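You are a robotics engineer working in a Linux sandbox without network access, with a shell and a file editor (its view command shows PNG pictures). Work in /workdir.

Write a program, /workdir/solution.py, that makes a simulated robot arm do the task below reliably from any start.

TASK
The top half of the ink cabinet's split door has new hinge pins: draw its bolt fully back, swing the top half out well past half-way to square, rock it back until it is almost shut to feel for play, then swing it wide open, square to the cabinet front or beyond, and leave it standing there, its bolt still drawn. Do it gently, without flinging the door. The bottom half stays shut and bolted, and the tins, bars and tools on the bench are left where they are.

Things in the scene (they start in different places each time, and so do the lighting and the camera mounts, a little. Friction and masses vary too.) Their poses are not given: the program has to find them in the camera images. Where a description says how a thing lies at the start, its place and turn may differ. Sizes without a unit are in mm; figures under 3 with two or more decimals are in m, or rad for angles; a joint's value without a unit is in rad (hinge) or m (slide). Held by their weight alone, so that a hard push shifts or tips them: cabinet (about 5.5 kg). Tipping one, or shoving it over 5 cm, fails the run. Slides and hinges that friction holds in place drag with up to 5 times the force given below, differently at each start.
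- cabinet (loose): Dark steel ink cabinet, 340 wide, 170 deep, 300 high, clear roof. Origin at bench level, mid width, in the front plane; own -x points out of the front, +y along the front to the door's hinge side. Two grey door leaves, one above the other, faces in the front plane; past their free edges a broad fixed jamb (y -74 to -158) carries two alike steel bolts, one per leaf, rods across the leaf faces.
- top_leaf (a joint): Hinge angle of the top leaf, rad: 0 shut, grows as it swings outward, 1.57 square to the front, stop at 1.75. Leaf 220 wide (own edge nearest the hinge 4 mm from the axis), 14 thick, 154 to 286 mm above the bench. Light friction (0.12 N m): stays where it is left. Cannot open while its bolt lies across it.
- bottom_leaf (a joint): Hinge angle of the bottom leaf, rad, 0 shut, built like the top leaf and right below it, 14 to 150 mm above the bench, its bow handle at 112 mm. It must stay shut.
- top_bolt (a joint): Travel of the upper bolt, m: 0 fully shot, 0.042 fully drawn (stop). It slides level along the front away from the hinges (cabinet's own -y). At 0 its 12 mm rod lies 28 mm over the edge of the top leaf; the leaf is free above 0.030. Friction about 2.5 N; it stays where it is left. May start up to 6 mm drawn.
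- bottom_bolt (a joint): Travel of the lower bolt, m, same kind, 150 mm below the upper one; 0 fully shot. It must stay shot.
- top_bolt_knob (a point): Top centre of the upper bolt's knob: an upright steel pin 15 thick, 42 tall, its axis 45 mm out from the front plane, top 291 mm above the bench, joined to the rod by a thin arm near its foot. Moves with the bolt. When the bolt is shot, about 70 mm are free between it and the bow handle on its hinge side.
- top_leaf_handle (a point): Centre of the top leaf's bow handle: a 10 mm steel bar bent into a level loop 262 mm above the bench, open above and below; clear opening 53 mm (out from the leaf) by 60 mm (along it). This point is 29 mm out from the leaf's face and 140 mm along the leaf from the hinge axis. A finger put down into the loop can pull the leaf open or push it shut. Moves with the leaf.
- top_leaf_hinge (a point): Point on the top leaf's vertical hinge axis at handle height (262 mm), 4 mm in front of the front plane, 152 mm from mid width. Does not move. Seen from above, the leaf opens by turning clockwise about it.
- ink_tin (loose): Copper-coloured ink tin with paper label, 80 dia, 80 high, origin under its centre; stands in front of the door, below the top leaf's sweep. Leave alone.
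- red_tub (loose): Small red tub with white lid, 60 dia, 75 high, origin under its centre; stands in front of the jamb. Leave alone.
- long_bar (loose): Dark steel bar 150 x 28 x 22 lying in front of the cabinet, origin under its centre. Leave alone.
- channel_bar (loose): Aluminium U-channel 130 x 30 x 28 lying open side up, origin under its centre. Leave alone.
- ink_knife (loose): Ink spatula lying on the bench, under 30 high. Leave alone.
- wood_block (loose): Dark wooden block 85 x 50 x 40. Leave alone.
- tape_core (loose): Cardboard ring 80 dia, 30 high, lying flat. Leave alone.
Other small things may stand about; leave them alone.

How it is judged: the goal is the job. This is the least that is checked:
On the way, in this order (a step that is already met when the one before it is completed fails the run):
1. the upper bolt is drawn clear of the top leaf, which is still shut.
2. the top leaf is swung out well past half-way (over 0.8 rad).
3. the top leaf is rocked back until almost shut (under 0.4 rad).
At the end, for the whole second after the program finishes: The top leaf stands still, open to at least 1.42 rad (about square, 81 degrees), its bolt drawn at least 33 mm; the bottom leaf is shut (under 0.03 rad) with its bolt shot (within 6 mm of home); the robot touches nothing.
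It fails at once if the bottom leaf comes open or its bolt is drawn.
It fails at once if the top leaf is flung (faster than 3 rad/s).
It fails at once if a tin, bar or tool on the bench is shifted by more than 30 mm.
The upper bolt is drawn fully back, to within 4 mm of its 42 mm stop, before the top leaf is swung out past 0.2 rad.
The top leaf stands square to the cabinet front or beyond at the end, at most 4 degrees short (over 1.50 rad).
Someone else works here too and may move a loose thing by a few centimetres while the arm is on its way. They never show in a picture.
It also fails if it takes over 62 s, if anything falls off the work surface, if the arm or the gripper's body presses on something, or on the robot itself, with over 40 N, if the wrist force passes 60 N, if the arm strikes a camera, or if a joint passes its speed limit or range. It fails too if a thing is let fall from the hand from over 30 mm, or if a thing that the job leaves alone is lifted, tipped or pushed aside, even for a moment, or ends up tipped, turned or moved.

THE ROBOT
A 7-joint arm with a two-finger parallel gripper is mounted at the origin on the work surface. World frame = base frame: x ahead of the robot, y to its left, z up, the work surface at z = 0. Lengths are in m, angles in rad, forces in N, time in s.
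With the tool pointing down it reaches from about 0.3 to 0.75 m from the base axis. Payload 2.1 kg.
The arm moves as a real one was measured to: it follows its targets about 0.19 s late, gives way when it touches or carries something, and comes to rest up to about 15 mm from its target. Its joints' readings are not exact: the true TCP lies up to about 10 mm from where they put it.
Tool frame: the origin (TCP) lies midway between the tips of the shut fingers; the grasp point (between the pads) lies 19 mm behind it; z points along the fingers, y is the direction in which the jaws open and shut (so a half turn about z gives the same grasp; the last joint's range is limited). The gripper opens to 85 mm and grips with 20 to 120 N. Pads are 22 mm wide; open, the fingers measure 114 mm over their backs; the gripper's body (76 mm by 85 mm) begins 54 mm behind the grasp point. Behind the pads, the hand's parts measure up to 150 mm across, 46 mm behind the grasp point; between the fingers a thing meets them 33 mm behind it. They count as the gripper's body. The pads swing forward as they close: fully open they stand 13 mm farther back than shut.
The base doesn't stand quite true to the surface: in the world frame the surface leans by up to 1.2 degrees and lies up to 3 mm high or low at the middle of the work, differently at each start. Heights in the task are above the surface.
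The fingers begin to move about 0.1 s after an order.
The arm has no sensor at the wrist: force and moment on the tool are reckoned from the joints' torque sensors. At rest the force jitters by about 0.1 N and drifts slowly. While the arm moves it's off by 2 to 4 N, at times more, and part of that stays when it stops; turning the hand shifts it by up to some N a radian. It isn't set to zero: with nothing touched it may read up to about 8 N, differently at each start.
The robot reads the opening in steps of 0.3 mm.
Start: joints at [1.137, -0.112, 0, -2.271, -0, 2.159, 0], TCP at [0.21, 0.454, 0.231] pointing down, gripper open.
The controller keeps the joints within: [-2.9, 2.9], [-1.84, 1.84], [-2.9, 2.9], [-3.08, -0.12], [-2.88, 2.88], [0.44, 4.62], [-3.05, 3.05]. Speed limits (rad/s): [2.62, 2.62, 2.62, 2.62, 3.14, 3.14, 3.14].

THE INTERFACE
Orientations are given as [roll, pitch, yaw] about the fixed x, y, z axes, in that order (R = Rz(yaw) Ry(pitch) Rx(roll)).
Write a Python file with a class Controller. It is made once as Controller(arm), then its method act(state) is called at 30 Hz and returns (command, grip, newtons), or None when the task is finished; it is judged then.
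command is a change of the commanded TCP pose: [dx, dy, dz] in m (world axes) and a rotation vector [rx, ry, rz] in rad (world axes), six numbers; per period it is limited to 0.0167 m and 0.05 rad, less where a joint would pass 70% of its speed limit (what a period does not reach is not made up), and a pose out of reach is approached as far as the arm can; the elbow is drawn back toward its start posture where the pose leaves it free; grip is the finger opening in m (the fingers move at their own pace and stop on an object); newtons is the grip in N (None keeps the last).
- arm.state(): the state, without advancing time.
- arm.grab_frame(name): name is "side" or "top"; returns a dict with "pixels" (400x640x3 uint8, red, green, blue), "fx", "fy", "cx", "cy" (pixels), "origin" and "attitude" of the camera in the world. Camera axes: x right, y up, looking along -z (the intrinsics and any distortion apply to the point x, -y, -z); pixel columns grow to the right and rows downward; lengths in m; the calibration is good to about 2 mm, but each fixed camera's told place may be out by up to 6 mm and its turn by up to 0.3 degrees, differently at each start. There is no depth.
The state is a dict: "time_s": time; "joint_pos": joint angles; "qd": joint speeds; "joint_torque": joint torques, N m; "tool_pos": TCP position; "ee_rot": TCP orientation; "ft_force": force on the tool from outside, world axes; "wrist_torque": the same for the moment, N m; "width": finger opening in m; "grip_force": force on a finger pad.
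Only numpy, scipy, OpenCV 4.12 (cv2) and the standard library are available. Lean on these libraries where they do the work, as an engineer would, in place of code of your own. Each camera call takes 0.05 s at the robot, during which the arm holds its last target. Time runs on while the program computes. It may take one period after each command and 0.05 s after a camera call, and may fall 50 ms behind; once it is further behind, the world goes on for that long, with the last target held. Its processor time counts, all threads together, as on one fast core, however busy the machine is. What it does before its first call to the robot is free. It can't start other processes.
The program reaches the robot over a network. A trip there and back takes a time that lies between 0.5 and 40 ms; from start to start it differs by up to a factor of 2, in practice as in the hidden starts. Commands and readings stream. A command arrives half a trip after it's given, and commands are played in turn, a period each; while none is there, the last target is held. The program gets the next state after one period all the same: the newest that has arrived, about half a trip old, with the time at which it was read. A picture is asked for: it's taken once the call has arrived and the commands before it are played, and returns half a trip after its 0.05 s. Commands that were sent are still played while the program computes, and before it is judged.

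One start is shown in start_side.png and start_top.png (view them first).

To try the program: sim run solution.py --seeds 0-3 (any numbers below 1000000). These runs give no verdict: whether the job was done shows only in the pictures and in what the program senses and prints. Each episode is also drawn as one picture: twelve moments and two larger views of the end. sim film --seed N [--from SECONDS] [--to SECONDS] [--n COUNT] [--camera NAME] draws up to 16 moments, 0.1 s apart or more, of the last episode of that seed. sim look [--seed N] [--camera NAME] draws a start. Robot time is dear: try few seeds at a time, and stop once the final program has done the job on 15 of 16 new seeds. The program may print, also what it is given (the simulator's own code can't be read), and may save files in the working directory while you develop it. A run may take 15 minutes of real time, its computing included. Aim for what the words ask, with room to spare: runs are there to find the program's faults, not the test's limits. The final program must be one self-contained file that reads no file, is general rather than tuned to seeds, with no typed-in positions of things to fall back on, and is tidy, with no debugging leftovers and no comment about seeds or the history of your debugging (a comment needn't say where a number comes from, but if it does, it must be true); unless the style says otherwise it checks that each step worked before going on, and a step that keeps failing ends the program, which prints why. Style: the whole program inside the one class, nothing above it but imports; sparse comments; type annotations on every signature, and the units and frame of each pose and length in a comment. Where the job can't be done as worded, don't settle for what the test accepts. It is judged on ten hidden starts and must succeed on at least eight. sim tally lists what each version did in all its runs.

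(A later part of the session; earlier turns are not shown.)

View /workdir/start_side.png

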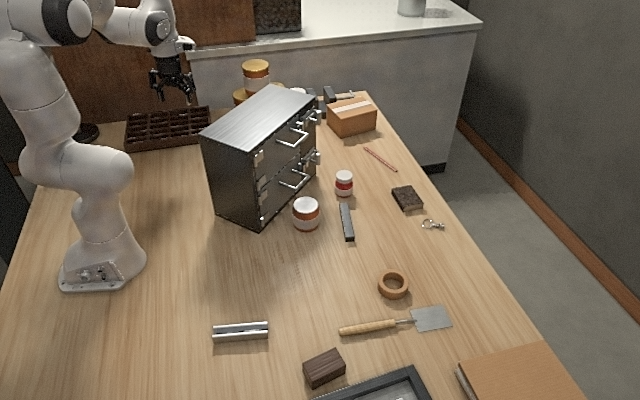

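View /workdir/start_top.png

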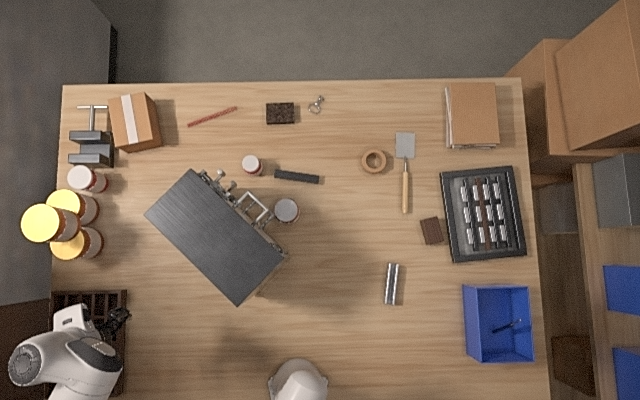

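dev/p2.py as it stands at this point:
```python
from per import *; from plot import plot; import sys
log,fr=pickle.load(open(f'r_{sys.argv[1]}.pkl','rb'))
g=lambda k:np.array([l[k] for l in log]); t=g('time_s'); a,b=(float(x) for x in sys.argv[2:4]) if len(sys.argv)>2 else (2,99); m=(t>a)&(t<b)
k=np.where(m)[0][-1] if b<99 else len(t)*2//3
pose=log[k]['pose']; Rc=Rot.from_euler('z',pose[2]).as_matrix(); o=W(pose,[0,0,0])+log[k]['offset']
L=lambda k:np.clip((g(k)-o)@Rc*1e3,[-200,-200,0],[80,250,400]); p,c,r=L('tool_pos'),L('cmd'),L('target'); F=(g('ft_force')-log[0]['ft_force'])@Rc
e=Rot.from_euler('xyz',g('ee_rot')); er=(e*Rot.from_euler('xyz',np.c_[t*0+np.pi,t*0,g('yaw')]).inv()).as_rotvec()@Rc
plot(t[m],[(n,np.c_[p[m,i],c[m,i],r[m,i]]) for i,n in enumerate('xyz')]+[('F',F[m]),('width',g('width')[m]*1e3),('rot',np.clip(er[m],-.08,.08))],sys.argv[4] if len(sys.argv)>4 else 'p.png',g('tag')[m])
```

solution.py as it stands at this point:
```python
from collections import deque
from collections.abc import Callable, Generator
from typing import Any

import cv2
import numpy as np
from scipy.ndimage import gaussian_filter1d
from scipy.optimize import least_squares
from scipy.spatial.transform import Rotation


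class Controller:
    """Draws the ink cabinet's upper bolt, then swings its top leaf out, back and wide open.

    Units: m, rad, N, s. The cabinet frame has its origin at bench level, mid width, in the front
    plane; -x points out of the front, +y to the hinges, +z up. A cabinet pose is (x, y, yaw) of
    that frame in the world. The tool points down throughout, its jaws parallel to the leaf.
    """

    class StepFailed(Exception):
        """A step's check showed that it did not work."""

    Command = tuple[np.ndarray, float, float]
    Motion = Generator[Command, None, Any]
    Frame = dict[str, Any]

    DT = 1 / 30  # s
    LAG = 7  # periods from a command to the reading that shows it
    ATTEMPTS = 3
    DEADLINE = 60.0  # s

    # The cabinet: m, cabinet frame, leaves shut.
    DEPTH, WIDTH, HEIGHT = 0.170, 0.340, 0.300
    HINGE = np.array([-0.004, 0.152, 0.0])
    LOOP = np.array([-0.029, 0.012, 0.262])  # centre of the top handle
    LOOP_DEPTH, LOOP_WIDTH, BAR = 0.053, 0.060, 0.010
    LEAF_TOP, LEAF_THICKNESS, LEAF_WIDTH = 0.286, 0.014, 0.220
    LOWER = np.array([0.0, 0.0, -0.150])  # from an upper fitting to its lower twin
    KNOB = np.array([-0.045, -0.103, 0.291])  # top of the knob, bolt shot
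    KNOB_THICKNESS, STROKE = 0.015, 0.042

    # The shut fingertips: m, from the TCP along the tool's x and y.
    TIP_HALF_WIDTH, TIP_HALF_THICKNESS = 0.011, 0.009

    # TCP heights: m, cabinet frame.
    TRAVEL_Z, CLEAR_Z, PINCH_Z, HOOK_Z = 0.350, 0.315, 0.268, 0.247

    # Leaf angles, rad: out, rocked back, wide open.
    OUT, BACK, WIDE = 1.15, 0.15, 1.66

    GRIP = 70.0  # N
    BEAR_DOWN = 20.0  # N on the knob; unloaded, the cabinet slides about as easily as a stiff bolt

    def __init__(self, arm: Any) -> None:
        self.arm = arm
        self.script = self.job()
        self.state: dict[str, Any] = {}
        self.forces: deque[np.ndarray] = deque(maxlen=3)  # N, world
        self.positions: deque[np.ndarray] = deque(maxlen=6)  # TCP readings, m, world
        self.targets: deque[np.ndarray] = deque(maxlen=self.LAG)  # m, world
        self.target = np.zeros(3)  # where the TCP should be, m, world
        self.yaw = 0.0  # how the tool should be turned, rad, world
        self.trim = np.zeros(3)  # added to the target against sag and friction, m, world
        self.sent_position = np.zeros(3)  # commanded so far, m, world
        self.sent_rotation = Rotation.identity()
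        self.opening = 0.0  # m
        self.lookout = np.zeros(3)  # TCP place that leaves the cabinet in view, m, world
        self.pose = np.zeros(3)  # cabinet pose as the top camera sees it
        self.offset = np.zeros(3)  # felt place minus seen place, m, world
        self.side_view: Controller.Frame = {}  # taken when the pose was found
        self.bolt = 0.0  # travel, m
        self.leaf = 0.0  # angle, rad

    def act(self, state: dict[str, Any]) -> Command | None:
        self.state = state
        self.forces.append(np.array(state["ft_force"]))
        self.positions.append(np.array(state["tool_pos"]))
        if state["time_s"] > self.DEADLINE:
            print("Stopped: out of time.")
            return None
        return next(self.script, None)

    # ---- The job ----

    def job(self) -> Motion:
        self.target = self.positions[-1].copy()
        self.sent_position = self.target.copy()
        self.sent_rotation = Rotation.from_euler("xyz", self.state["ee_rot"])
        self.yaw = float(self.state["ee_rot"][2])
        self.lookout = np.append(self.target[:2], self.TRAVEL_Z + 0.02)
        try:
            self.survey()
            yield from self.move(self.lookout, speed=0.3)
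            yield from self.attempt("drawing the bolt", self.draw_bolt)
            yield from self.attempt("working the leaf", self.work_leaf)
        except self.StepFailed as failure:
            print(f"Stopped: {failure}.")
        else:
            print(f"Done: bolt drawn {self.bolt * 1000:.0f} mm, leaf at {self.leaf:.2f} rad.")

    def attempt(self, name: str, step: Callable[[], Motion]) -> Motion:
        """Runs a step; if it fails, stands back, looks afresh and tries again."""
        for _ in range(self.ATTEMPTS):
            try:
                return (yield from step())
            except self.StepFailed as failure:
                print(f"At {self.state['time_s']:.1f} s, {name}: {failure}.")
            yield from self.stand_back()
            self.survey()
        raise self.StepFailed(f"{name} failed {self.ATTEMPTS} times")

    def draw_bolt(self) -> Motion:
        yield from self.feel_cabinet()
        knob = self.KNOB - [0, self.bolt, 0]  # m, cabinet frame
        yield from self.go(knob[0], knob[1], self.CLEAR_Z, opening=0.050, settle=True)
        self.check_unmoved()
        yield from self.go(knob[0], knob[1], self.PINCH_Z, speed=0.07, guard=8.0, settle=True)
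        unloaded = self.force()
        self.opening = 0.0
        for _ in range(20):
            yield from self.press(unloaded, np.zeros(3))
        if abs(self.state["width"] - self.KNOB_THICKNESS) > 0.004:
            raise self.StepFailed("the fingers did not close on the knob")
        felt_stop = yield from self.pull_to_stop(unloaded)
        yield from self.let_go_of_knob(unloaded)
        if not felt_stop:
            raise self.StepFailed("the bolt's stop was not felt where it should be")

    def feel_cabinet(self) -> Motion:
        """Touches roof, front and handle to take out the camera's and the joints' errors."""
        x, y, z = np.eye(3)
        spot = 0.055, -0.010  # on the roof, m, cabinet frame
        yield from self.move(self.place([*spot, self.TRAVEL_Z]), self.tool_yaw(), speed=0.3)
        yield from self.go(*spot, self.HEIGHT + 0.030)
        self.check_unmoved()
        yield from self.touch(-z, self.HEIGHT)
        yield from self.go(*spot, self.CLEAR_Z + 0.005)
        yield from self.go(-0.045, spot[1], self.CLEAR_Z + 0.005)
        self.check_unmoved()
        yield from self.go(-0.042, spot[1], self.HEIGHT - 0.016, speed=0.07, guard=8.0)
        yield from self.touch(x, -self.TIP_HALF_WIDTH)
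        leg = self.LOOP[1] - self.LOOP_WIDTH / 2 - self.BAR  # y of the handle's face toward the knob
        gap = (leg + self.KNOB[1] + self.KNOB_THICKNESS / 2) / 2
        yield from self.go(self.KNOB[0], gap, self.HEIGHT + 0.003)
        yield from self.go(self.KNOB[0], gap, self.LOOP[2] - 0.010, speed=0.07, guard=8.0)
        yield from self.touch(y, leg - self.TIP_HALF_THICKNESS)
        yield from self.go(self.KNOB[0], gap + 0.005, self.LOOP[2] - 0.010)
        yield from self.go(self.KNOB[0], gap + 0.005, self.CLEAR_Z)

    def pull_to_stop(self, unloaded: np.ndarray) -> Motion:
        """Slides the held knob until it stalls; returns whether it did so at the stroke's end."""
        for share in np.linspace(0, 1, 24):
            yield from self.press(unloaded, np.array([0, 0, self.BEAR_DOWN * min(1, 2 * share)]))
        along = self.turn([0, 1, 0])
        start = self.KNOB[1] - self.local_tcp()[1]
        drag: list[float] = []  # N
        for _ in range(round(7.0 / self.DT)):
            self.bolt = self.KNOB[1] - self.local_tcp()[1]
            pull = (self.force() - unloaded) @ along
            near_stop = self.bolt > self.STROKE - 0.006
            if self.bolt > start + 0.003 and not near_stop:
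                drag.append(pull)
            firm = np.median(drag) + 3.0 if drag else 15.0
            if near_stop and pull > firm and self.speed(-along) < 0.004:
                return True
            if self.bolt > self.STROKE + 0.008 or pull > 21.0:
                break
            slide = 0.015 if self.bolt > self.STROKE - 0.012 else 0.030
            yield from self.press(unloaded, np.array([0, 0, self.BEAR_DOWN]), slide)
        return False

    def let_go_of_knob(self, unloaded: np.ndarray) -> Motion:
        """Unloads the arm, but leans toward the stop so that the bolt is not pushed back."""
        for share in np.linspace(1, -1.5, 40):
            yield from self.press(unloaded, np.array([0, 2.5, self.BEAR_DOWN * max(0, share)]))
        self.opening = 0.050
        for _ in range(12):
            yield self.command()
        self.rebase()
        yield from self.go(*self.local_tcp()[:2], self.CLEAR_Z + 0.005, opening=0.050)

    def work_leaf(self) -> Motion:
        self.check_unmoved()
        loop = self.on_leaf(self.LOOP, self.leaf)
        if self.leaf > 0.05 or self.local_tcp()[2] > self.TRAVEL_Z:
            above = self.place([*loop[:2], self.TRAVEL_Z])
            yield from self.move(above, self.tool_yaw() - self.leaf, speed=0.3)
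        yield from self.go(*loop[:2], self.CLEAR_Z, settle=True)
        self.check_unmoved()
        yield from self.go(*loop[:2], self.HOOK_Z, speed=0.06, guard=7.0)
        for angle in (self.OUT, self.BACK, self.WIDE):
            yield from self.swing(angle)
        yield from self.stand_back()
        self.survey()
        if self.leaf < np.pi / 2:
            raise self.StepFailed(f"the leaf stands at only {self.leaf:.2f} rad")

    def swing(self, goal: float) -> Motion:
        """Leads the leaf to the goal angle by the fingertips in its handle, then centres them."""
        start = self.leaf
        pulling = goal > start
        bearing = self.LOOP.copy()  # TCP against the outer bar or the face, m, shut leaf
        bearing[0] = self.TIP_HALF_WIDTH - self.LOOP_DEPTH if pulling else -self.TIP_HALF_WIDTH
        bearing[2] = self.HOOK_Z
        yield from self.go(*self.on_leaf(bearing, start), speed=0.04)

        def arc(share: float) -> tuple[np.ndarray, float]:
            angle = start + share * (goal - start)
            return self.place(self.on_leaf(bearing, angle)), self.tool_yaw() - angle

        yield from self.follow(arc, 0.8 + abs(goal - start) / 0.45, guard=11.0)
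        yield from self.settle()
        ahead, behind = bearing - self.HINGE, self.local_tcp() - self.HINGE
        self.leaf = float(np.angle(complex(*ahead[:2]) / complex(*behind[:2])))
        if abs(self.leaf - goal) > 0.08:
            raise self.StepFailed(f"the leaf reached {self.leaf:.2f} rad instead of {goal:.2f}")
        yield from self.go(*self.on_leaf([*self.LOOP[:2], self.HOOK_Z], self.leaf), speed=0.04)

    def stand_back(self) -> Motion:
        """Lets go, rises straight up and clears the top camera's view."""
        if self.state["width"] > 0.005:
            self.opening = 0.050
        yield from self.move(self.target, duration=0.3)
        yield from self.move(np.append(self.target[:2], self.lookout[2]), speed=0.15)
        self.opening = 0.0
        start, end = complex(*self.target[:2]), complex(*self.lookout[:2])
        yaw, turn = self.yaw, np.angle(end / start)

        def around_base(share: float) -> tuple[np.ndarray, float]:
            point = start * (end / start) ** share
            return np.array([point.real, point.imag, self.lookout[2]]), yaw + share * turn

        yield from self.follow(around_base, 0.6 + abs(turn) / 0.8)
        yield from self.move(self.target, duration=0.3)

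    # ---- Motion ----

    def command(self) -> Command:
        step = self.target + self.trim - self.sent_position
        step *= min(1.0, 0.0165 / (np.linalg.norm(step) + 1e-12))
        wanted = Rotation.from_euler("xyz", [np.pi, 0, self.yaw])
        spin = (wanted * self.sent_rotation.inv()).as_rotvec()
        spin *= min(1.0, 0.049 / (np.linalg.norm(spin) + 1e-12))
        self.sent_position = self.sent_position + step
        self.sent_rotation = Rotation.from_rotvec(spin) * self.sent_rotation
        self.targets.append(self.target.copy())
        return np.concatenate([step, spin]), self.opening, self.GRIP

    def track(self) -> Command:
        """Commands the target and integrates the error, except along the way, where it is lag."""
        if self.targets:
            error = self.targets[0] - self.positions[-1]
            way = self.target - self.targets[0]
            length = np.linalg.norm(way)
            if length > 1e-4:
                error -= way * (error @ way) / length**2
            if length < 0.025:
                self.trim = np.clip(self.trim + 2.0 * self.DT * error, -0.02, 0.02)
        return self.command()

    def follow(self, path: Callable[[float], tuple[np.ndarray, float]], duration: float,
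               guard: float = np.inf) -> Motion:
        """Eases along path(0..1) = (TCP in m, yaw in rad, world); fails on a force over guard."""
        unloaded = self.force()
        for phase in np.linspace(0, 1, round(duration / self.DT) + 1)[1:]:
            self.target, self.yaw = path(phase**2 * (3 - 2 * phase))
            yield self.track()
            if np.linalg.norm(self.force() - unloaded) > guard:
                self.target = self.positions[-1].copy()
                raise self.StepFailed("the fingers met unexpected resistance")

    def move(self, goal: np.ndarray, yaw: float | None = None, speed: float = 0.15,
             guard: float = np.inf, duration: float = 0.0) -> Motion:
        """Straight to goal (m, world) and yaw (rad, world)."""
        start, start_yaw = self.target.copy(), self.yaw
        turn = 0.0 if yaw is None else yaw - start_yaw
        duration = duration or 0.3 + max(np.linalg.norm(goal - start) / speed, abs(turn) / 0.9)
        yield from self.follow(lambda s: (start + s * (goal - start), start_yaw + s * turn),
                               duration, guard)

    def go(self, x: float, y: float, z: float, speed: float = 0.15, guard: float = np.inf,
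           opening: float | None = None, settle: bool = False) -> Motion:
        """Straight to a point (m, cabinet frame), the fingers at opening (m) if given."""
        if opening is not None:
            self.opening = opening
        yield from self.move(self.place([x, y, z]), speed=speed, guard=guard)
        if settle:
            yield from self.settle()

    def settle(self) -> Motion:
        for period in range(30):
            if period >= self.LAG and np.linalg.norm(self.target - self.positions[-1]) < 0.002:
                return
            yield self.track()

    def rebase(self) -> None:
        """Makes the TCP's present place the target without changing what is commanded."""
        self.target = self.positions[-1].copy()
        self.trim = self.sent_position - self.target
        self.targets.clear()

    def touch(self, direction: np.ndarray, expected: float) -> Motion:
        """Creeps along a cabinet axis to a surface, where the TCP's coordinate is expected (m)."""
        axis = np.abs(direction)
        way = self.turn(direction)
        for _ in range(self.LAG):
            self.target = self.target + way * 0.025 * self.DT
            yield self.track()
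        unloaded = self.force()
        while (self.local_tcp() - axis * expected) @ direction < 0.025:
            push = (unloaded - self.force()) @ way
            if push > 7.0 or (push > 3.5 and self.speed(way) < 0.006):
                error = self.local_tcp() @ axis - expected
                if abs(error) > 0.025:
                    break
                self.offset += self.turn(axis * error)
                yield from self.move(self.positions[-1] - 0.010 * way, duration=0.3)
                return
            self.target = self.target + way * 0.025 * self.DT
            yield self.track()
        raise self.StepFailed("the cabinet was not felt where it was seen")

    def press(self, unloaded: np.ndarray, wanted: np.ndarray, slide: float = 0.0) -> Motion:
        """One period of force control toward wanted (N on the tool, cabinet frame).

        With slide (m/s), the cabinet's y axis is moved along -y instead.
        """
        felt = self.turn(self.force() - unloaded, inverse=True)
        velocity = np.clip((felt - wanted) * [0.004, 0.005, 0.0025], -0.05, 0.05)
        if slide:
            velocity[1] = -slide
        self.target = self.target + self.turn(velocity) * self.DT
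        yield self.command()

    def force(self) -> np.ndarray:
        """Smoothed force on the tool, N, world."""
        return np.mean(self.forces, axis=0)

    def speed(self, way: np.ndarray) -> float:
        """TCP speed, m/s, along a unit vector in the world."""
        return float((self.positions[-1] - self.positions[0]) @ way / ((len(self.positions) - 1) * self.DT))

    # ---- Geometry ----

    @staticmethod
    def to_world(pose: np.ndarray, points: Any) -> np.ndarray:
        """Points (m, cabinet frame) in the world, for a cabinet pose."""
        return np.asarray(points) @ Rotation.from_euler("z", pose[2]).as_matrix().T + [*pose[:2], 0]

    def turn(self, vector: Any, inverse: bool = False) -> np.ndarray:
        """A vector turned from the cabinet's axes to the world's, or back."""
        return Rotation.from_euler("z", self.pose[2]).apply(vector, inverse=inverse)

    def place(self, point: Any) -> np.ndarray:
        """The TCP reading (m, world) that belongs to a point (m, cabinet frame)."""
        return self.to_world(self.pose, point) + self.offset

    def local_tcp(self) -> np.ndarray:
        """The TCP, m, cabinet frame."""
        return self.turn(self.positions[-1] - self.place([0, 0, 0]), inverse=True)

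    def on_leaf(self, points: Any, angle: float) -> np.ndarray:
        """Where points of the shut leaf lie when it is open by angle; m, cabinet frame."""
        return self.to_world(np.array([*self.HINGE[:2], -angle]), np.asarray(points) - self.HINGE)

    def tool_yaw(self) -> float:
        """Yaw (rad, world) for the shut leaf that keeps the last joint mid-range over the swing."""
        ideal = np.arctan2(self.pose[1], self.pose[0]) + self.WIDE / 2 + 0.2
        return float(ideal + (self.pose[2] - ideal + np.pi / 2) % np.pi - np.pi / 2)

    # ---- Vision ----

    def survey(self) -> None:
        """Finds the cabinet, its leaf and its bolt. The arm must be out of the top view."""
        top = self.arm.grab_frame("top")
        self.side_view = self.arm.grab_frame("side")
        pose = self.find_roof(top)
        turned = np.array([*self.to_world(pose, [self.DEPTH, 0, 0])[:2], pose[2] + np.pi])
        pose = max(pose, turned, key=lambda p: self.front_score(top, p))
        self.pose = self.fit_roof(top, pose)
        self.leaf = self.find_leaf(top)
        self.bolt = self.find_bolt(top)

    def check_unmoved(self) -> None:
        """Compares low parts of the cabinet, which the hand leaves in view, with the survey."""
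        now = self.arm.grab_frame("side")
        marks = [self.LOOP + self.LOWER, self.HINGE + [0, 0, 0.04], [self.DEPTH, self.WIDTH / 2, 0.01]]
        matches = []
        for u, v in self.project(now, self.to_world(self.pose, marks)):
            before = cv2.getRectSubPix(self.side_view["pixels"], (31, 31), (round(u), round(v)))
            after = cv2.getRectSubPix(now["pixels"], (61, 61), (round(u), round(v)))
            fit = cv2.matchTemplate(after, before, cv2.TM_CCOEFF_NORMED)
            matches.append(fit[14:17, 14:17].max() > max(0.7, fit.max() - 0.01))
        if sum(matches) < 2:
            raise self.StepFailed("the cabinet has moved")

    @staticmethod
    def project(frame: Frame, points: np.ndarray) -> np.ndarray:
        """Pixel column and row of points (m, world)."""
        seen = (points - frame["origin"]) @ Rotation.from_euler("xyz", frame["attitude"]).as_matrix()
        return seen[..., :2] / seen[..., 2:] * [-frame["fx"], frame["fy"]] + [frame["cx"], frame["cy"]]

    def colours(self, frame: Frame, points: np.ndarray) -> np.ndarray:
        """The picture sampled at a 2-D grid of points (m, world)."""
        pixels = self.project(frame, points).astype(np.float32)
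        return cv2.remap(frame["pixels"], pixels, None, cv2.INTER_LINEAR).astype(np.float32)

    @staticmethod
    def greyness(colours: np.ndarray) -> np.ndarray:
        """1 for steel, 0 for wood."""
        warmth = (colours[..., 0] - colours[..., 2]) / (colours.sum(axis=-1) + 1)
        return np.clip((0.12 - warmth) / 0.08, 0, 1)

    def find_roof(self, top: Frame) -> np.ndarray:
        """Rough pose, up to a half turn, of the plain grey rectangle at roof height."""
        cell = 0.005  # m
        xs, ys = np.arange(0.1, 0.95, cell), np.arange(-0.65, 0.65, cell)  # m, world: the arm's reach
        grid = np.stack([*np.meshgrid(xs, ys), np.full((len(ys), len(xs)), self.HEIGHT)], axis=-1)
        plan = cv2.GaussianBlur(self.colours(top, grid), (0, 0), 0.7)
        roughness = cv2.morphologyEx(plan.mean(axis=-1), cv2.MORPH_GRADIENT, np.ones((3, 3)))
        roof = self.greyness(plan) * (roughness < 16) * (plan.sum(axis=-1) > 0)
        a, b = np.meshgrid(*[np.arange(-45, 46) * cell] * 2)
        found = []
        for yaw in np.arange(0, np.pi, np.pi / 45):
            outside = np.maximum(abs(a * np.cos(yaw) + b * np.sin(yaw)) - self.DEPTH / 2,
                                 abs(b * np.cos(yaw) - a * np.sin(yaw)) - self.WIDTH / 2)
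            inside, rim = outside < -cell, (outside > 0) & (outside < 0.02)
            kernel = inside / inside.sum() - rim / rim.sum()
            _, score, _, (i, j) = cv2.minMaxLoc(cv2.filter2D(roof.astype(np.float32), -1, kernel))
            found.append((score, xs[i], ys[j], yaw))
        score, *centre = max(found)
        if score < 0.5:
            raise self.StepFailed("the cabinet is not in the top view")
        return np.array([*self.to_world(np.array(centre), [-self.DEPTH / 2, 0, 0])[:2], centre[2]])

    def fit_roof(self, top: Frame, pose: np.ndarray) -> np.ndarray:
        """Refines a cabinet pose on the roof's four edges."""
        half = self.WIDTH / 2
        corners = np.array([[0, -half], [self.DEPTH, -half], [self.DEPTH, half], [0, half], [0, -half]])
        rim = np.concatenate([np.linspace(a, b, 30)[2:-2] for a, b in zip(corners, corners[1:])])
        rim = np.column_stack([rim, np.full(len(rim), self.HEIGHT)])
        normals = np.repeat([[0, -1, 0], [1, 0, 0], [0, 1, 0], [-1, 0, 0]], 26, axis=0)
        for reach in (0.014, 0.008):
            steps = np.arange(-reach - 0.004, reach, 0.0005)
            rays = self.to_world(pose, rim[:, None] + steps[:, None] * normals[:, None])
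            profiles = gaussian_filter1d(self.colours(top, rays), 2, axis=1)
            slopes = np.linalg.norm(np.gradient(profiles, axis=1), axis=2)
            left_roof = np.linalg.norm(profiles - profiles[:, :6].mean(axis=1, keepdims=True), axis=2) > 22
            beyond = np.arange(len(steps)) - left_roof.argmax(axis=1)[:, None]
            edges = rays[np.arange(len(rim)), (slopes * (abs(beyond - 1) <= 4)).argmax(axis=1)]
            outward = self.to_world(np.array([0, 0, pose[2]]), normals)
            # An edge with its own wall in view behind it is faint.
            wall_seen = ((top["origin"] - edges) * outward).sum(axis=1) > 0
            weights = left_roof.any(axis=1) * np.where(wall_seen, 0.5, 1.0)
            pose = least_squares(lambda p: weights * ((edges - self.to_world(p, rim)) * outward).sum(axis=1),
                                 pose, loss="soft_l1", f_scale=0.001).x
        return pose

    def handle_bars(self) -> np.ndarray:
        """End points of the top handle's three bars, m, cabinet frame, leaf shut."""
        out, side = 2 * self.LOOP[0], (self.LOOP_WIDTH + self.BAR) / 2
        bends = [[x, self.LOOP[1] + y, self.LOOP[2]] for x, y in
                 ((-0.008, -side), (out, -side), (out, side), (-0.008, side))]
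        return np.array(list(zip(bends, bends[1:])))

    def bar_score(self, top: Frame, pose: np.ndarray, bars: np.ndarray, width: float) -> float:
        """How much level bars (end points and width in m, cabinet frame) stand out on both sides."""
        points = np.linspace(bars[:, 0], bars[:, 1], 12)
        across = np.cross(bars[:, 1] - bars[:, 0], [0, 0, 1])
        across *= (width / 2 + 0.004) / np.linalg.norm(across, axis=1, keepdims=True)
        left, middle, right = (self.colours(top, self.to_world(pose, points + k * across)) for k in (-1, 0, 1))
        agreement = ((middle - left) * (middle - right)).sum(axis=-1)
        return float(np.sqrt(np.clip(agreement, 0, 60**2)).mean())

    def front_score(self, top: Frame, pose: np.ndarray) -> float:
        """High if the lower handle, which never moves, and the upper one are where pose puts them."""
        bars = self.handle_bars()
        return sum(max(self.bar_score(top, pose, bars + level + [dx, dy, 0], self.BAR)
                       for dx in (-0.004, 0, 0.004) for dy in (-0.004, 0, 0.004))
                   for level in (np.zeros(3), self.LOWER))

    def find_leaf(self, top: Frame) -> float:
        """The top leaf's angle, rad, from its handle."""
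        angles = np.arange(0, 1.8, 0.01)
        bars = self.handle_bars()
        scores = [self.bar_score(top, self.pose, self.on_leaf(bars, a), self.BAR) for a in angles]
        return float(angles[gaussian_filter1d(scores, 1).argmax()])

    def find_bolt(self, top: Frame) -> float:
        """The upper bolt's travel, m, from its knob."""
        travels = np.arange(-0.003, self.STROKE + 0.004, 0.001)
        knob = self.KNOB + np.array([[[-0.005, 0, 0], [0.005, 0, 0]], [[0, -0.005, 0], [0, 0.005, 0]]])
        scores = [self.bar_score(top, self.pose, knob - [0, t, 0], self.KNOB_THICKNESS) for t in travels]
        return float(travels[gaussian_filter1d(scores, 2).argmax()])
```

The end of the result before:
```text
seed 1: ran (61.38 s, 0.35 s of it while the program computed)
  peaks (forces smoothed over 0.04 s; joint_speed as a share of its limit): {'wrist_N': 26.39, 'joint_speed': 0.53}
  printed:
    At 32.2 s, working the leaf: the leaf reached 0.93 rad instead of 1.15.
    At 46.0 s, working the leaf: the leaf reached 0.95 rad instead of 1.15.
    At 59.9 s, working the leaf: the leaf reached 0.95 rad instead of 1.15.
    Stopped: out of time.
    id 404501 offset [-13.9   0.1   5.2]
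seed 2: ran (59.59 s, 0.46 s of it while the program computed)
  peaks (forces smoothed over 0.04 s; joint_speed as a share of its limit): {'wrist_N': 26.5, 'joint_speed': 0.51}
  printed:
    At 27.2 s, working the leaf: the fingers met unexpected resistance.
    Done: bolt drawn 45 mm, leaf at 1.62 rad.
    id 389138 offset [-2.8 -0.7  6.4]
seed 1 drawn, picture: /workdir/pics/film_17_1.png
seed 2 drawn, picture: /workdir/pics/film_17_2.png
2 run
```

```bash
cd /workdir/dev; python3 p2.py 404501 2 34 p0.png; python3 p2.py 389138 12 56
```

View /workdir/dev/p0.png

View /workdir/dev/p.png

View /workdir/pics/film_17_1.png

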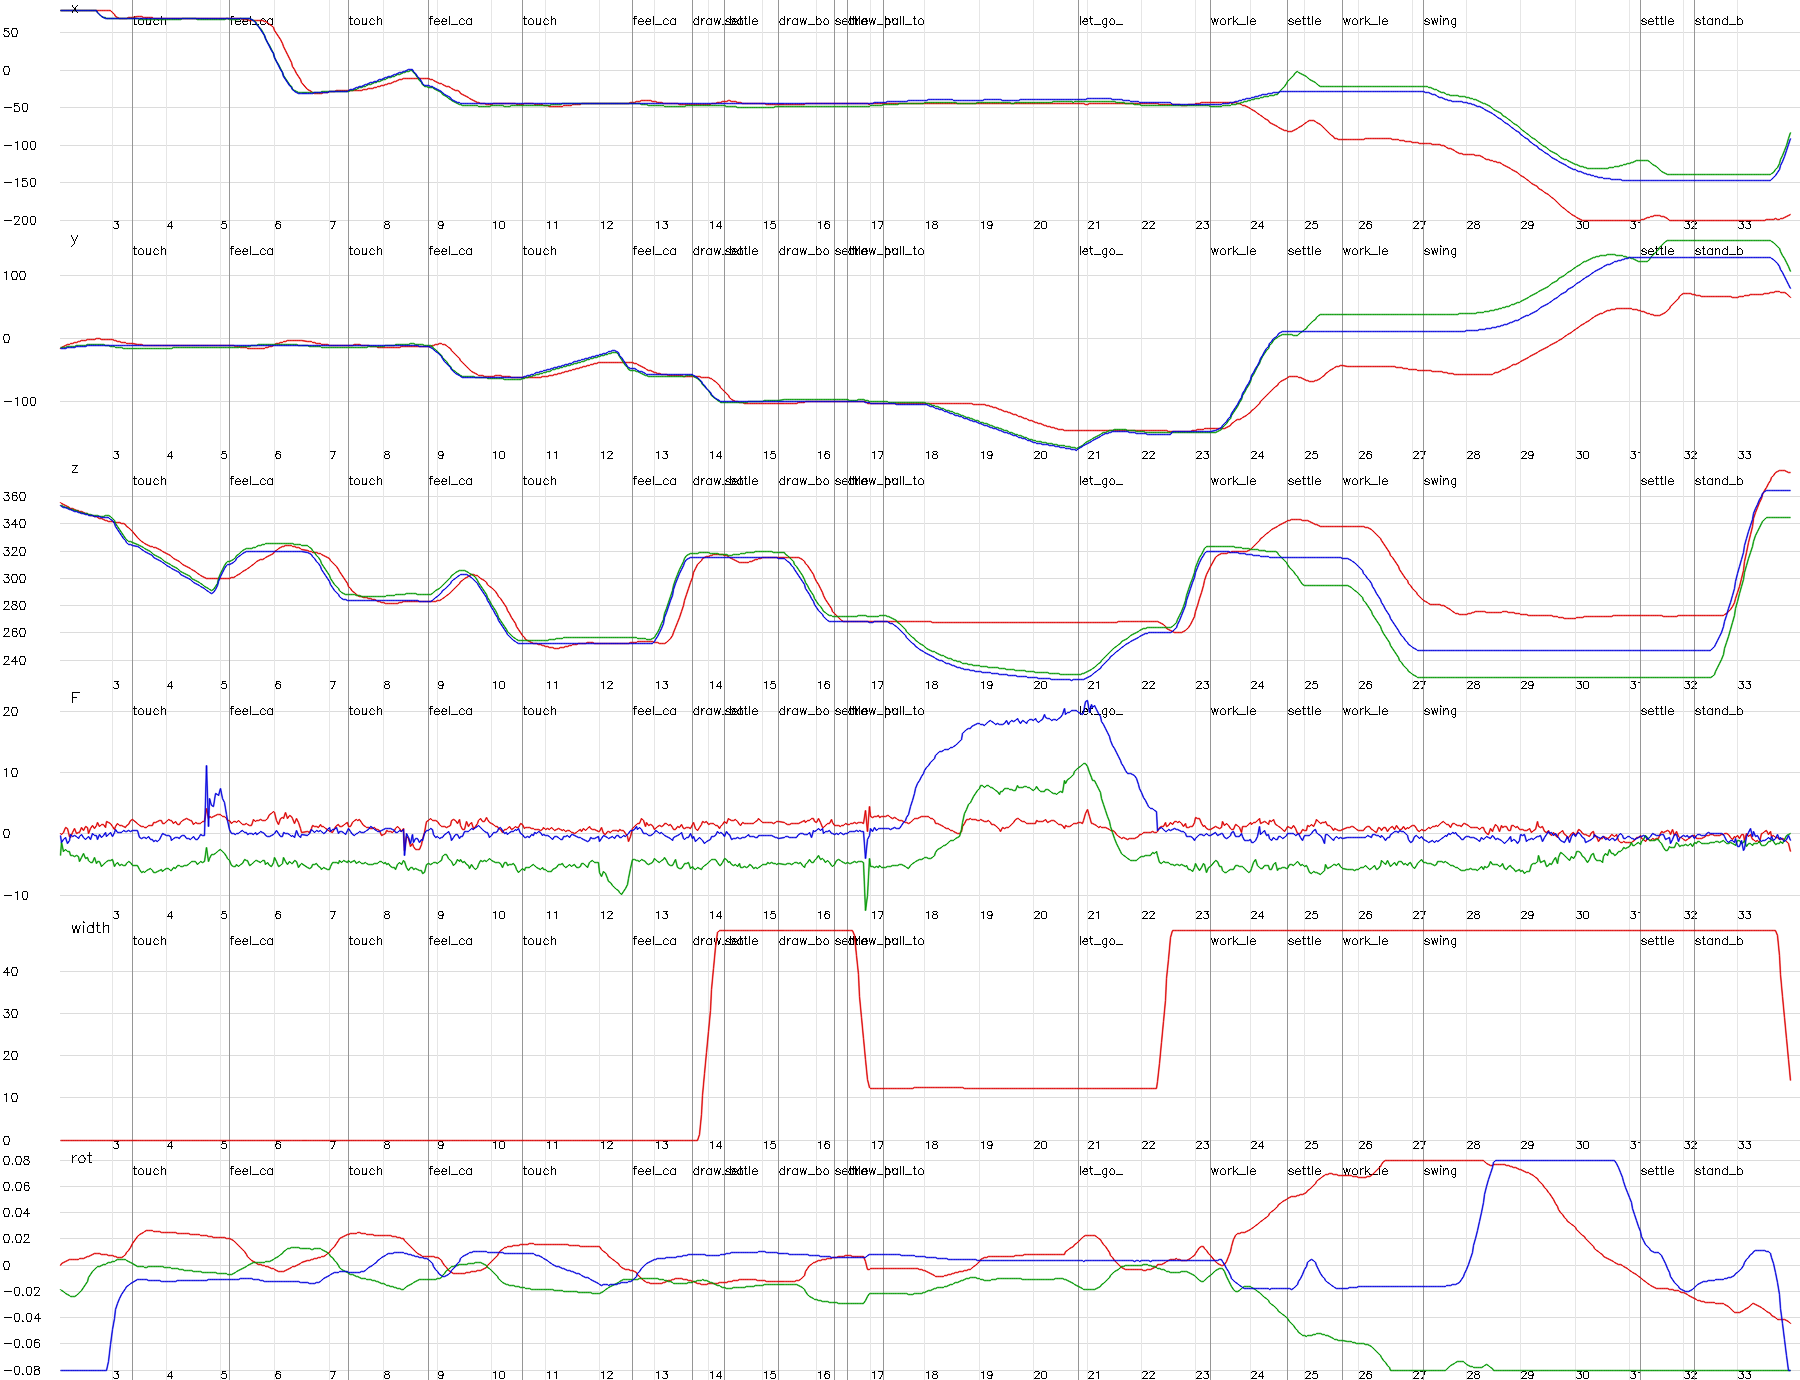

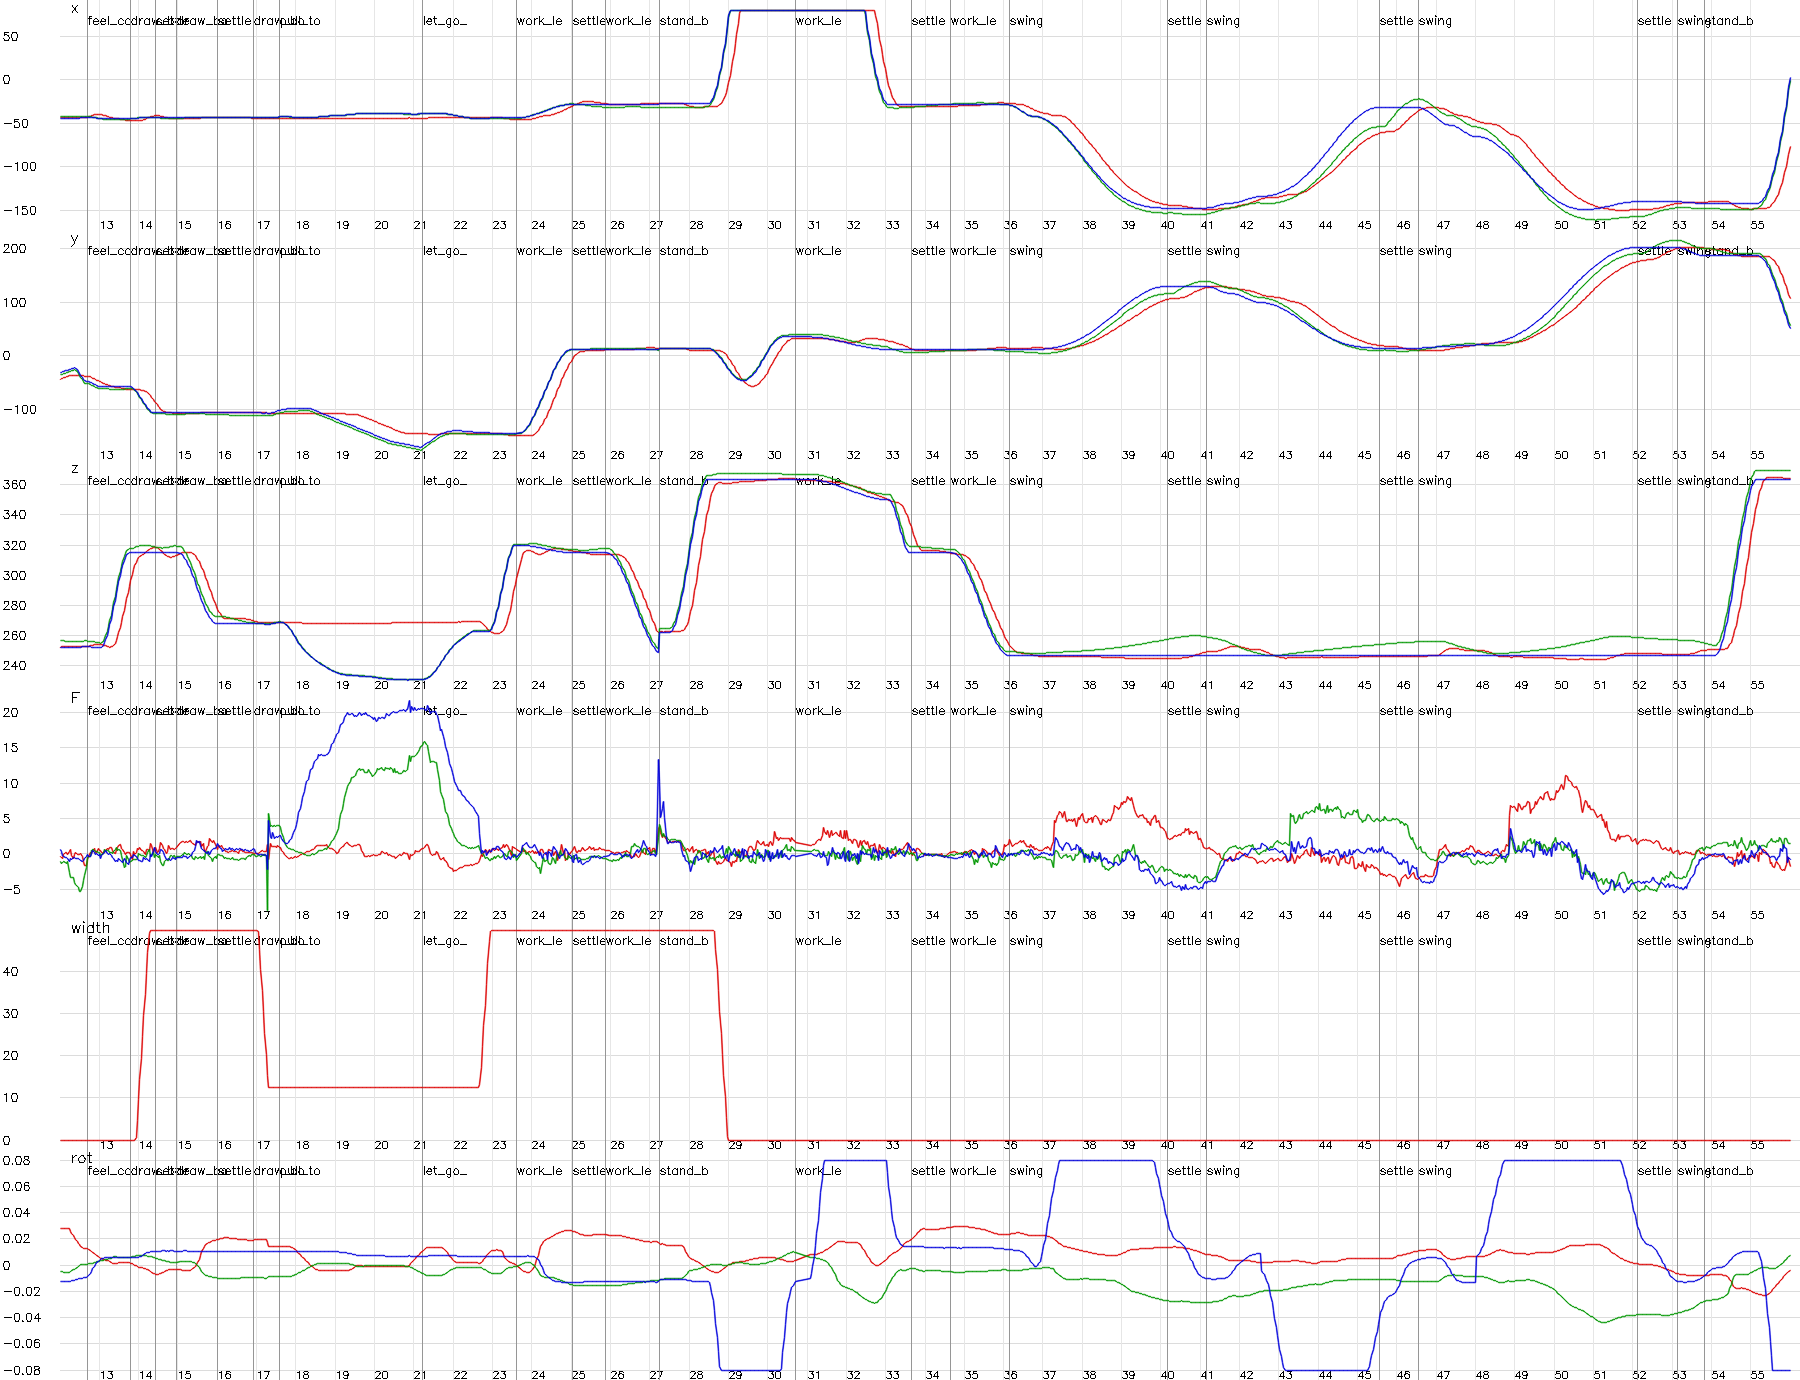

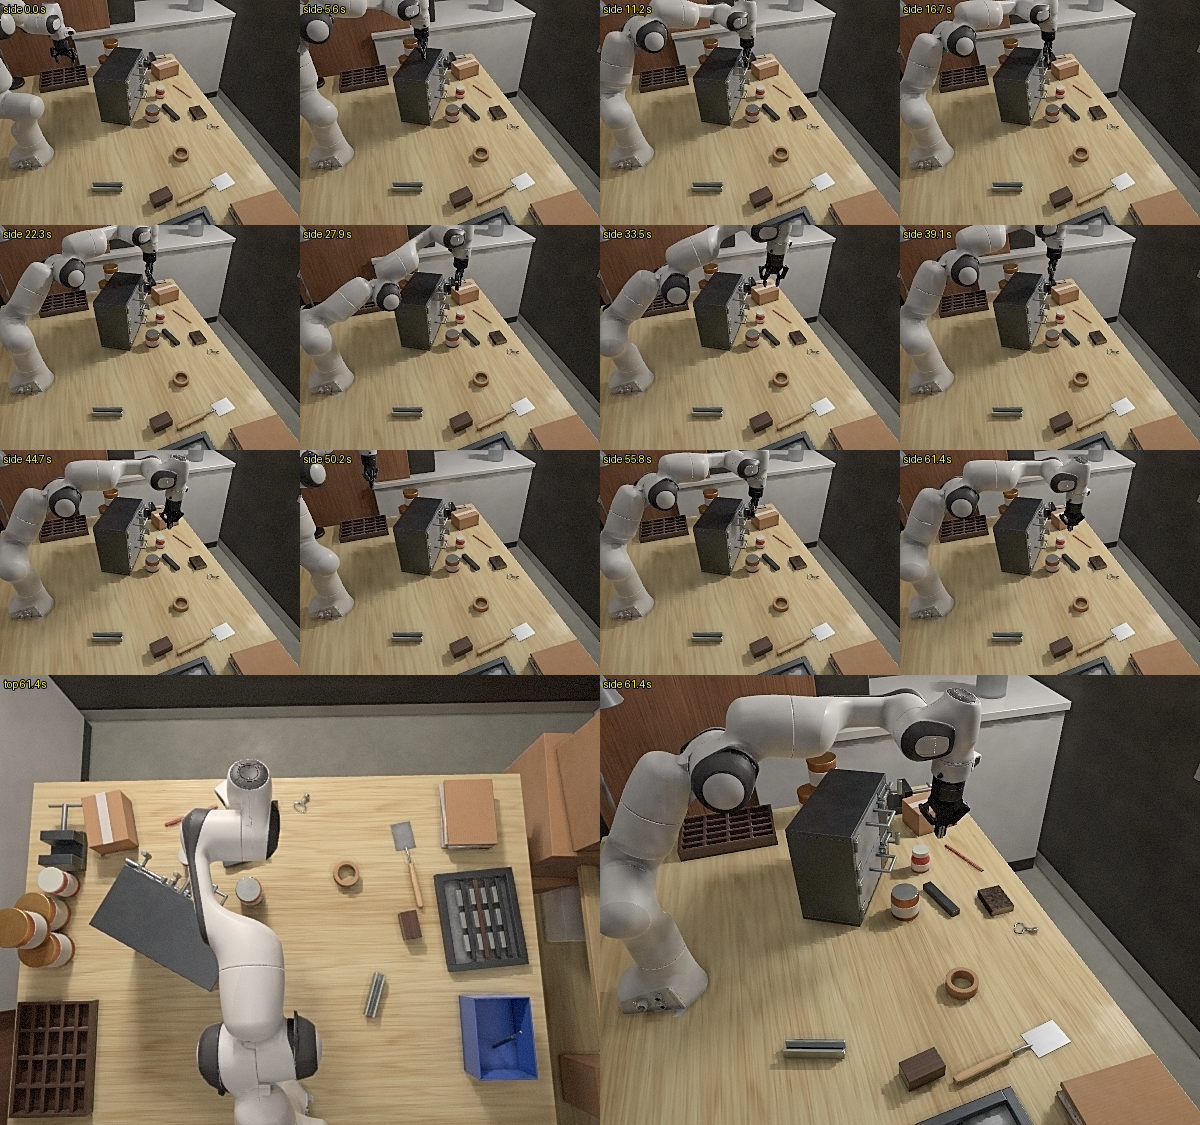

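```bash
cd /workdir; cat > dev/ed1.py <<'E'
s=open('solution.py').read()
def rep(a,b):
    global s
    assert s.count(a)==1,(s.count(a),a); s=s.replace(a,b)
def between(a,b,new):
    global s
    i=s.index(a); j=s.index(b,i); s=s[:i]+new+s[j:]
rep("0.011, 0.009","0.011, 0.010")
rep("    GRIP = 70.0  # N\n","    UPRIGHT_REACH = 0.71  # m from the base axis; farther out, the tool leans to keep the elbow bent\n    GRIP = 60.0  # N\n")
rep("        self.trim = np.zeros(3)  #","        self.lean = self.wanted_lean = 0.0  # of the fingertips away from the base, rad\n        self.trim = np.zeros(3)  #")
between("        self.target = self.positions[-1].copy()\n        self.sent_position","        self.lookout = np.append",'''        self.synchronise()
        self.yaw = float(self.state["ee_rot"][2])
''')
rep('''            yield from self.stand_back()
            self.survey()
        raise''','''            yield from self.stand_back()
            self.survey()
            self.synchronise()
        raise''')
between("        knob = self.KNOB - [0, self.bolt, 0]","        felt_stop =",'''        knob = self.KNOB - [0, self.bolt, 0]  # m, cabinet frame
        reach = np.linalg.norm(self.place(self.KNOB - [0, self.STROKE, 0])[:2])
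        self.wanted_lean = np.clip((reach - self.UPRIGHT_REACH) / 0.3, 0, 0.25)
        self.opening = self.AJAR
        yield from self.go(knob[0], knob[1], self.CLEAR_Z, settle=True)
        self.check_unmoved()
        yield from self.go(knob[0], knob[1], self.PINCH_Z, speed=0.07, guard=8.0, settle=True)
        unloaded = self.force()
        for self.opening in np.linspace(self.AJAR, -0.01, 24).clip(0):
            yield from self.press(unloaded, np.zeros(3))
        if abs(self.state["width"] - self.KNOB_THICKNESS) > 0.007:
            raise self.StepFailed("the fingers did not close on the knob")
''')
rep("    GRIP = 60.0  # N\n","    AJAR = 0.048  # m, opening around the knob\n    GRIP = 60.0  # N\n")
rep("        start = self.KNOB[1] - self.local_tcp()[1]\n","        start = self.held_bolt()\n")
rep("            self.bolt = self.KNOB[1] - self.local_tcp()[1]\n","            self.bolt = self.held_bolt()\n")
rep("    def let_go_of_knob(",'''    def held_bolt(self) -> float:
        """Travel of the bolt whose knob is between the pads, m."""
        fingers = self.turn(Rotation.from_euler("xyz", self.state["ee_rot"]).apply([0, 0, 1]), inverse=True)
        held = self.local_tcp() - fingers * (self.KNOB[2] - self.PINCH_Z) / 2
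        return float(self.KNOB[1] - held[1])

    def let_go_of_knob(''')
between("        self.opening = 0.050\n        for _ in range(12)","    def stand_back",'''        self.opening = self.AJAR
        for _ in range(12):
            yield self.command()
        self.target = self.positions[-1].copy()
        self.trim = self.sent_position - self.target
        self.targets.clear()
        yield from self.go(*self.local_tcp()[:2], self.CLEAR_Z + 0.005)

    def work_leaf(self) -> Motion:
        self.check_unmoved()
        self.opening = self.wanted_lean = 0.0
        loop = self.on_leaf(self.LOOP, self.leaf)  # m, cabinet frame
        if np.linalg.norm(self.local_tcp() - loop) > 0.2:
            above = self.place([*loop[:2], self.TRAVEL_Z])
            yield from self.move(above, self.tool_yaw() - self.leaf, speed=0.3)
        yield from self.go(*loop[:2], self.CLEAR_Z, settle=True)
        self.check_unmoved()
        yield from self.go(*loop[:2], self.HOOK_Z, speed=0.06, guard=7.0)
        for angle in (self.OUT, self.BACK, self.WIDE):
            yield from self.swing(angle)
            self.arm.grab_frame("side")
        yield from self.go(*self.on_leaf([*self.LOOP[:2], self.HOOK_Z], self.leaf), speed=0.06)
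        yield from self.stand_back()
        print("felt", self.leaf, self.bolt)
        self.survey()
        if self.leaf < np.pi / 2:
            raise self.StepFailed(f"the leaf stands at only {self.leaf:.2f} rad")

    def swing(self, goal: float) -> Motion:
        """Leads the leaf to the goal angle (rad) by the fingertips in its handle."""
        sense = np.sign(goal - self.leaf)
        # Where the TCP bears on the outer bar or on the face: m, cabinet frame, leaf shut.
        out = self.TIP_HALF_WIDTH - self.LOOP_DEPTH if sense > 0 else -self.TIP_HALF_WIDTH
        bearing = np.array([out, self.LOOP[1], self.HOOK_Z])
        yield from self.go(*self.on_leaf(bearing, self.leaf), speed=0.07)
        unloaded, led, rate = self.force(), self.leaf, 0.0
        while (remaining := sense * (goal - self.leaf)) > 0.02:
            rate = min(rate + 0.8 * self.DT, 0.55, 0.08 + 1.3 * remaining)  # rad/s
            led += sense * rate * self.DT
            self.target = self.place(self.on_leaf(bearing, led))
            self.yaw += np.clip(self.tool_yaw() - led - self.yaw, -0.025, 0.025)
            yield self.command()
            shut, now = bearing - self.HINGE, self.local_tcp() - self.HINGE
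            self.leaf = float(np.angle(complex(*shut[:2]) / complex(*now[:2])))
            if sense * (led - self.leaf) > 0.4 or np.linalg.norm(self.force() - unloaded) > 14.0:
                yield from self.go(*self.on_leaf([*self.LOOP[:2], self.HOOK_Z], self.leaf))
                raise self.StepFailed(f"the leaf stuck at {self.leaf:.2f} rad")
        for _ in range(4):
            yield self.command()

''')
rep("            self.opening = 0.050\n        yield from self.move(self.target, duration","            self.opening = self.AJAR\n        yield from self.move(self.target, duration")
rep("        self.opening = 0.0\n        start, end","        self.opening = self.wanted_lean = 0.0\n        start, end")
rep('''        wanted = Rotation.from_euler("xyz", [np.pi, 0, self.yaw])
''','''        self.lean += np.clip(self.wanted_lean - self.lean, -0.008, 0.008)
        lean_axis = np.cross(self.target, [0, 0, 1]) / np.linalg.norm(self.target[:2])
        wanted = Rotation.from_rotvec(self.lean * lean_axis) * Rotation.from_euler("xyz", [np.pi, 0, self.yaw])
''')
between("    def go(self","        yield from self.move(self.place([x, y, z])",'''    def go(self, x: float, y: float, z: float, speed: float = 0.15, guard: float = np.inf,
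           settle: bool = False) -> Motion:
        """Straight to a point (m, cabinet frame)."""
''')
between("    def settle(self)","    def touch(",'''    def settle(self) -> Motion:
        for period in range(45):
            error = np.linalg.norm(self.target - self.positions[-1])
            if period >= self.LAG and self.lean == self.wanted_lean and error < 0.002 + period * 0.0001:
                return
            yield self.track()
        raise self.StepFailed(f"the arm stays {error * 1000:.0f} mm from its target")

    def synchronise(self) -> None:
        """Takes the resting arm's pose as the commanded one, since the arm may drop commands."""
        self.target = self.positions[-1].copy()
        self.sent_position = self.target.copy()
        self.sent_rotation = Rotation.from_euler("xyz", self.state["ee_rot"])
        self.trim = np.zeros(3)
        self.targets.clear()

''')
rep("and self.lean == self.wanted_lean and","and np.isclose(self.lean, self.wanted_lean) and")
rep("[0.004, 0.005, 0.0025]","[0.004, 0.005, 0.0035]")
rep("np.arange(-0.003, self.STROKE + 0.004, 0.001)","np.arange(0, self.STROKE + 0.001, 0.001)")
open('solution.py','w').write(s)
E
python3 dev/ed1.py; cat solution.py dev/tail.txt > dev/logged.py; sim run dev/logged.py --seeds 0-1;  sim run dev/logged.py --seeds 4
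```

```text
seed 0: ran (44.42 s, 0.25 s of it while the program computed)
  peaks (forces smoothed over 0.04 s; joint_speed as a share of its limit): {'wrist_N': 23.24, 'joint_speed': 0.5}
  printed:
    felt 1.6430878170104268 0.04237366362158772
    Done: bolt drawn 33 mm, leaf at 1.67 rad.
    id 400372 offset [-5.1  2.2 11.5]
seed 1: ran (44.61 s, 0.24 s of it while the program computed)
  peaks (forces smoothed over 0.04 s; joint_speed as a share of its limit): {'wrist_N': 25.21, 'joint_speed': 0.53}
  printed:
    felt 1.6416657361519829 0.04413331105160505
    Done: bolt drawn 35 mm, leaf at 1.66 rad.
    id 404501 offset [-13.9   1.    5.2]
seed 0 drawn, picture: /workdir/pics/film_19_0.png
seed 1 drawn, picture: /workdir/pics/film_19_1.png
2 run
seed 4: ran (61.35 s, 0.33 s of it while the program computed)
  peaks (forces smoothed over 0.04 s; joint_speed as a share of its limit): {'wrist_N': 23.33, 'joint_speed': 0.4}
  printed:
    felt 1.643889495424499 0.04219044174756058
    At 42.8 s, working the leaf: the leaf stands at only 1.56 rad.
    Stopped: out of time.
    id 399194 offset [ -4.9 -13.1   7.1]
seed 4 drawn, picture: /workdir/pics/film_20_4.png
1 run
```

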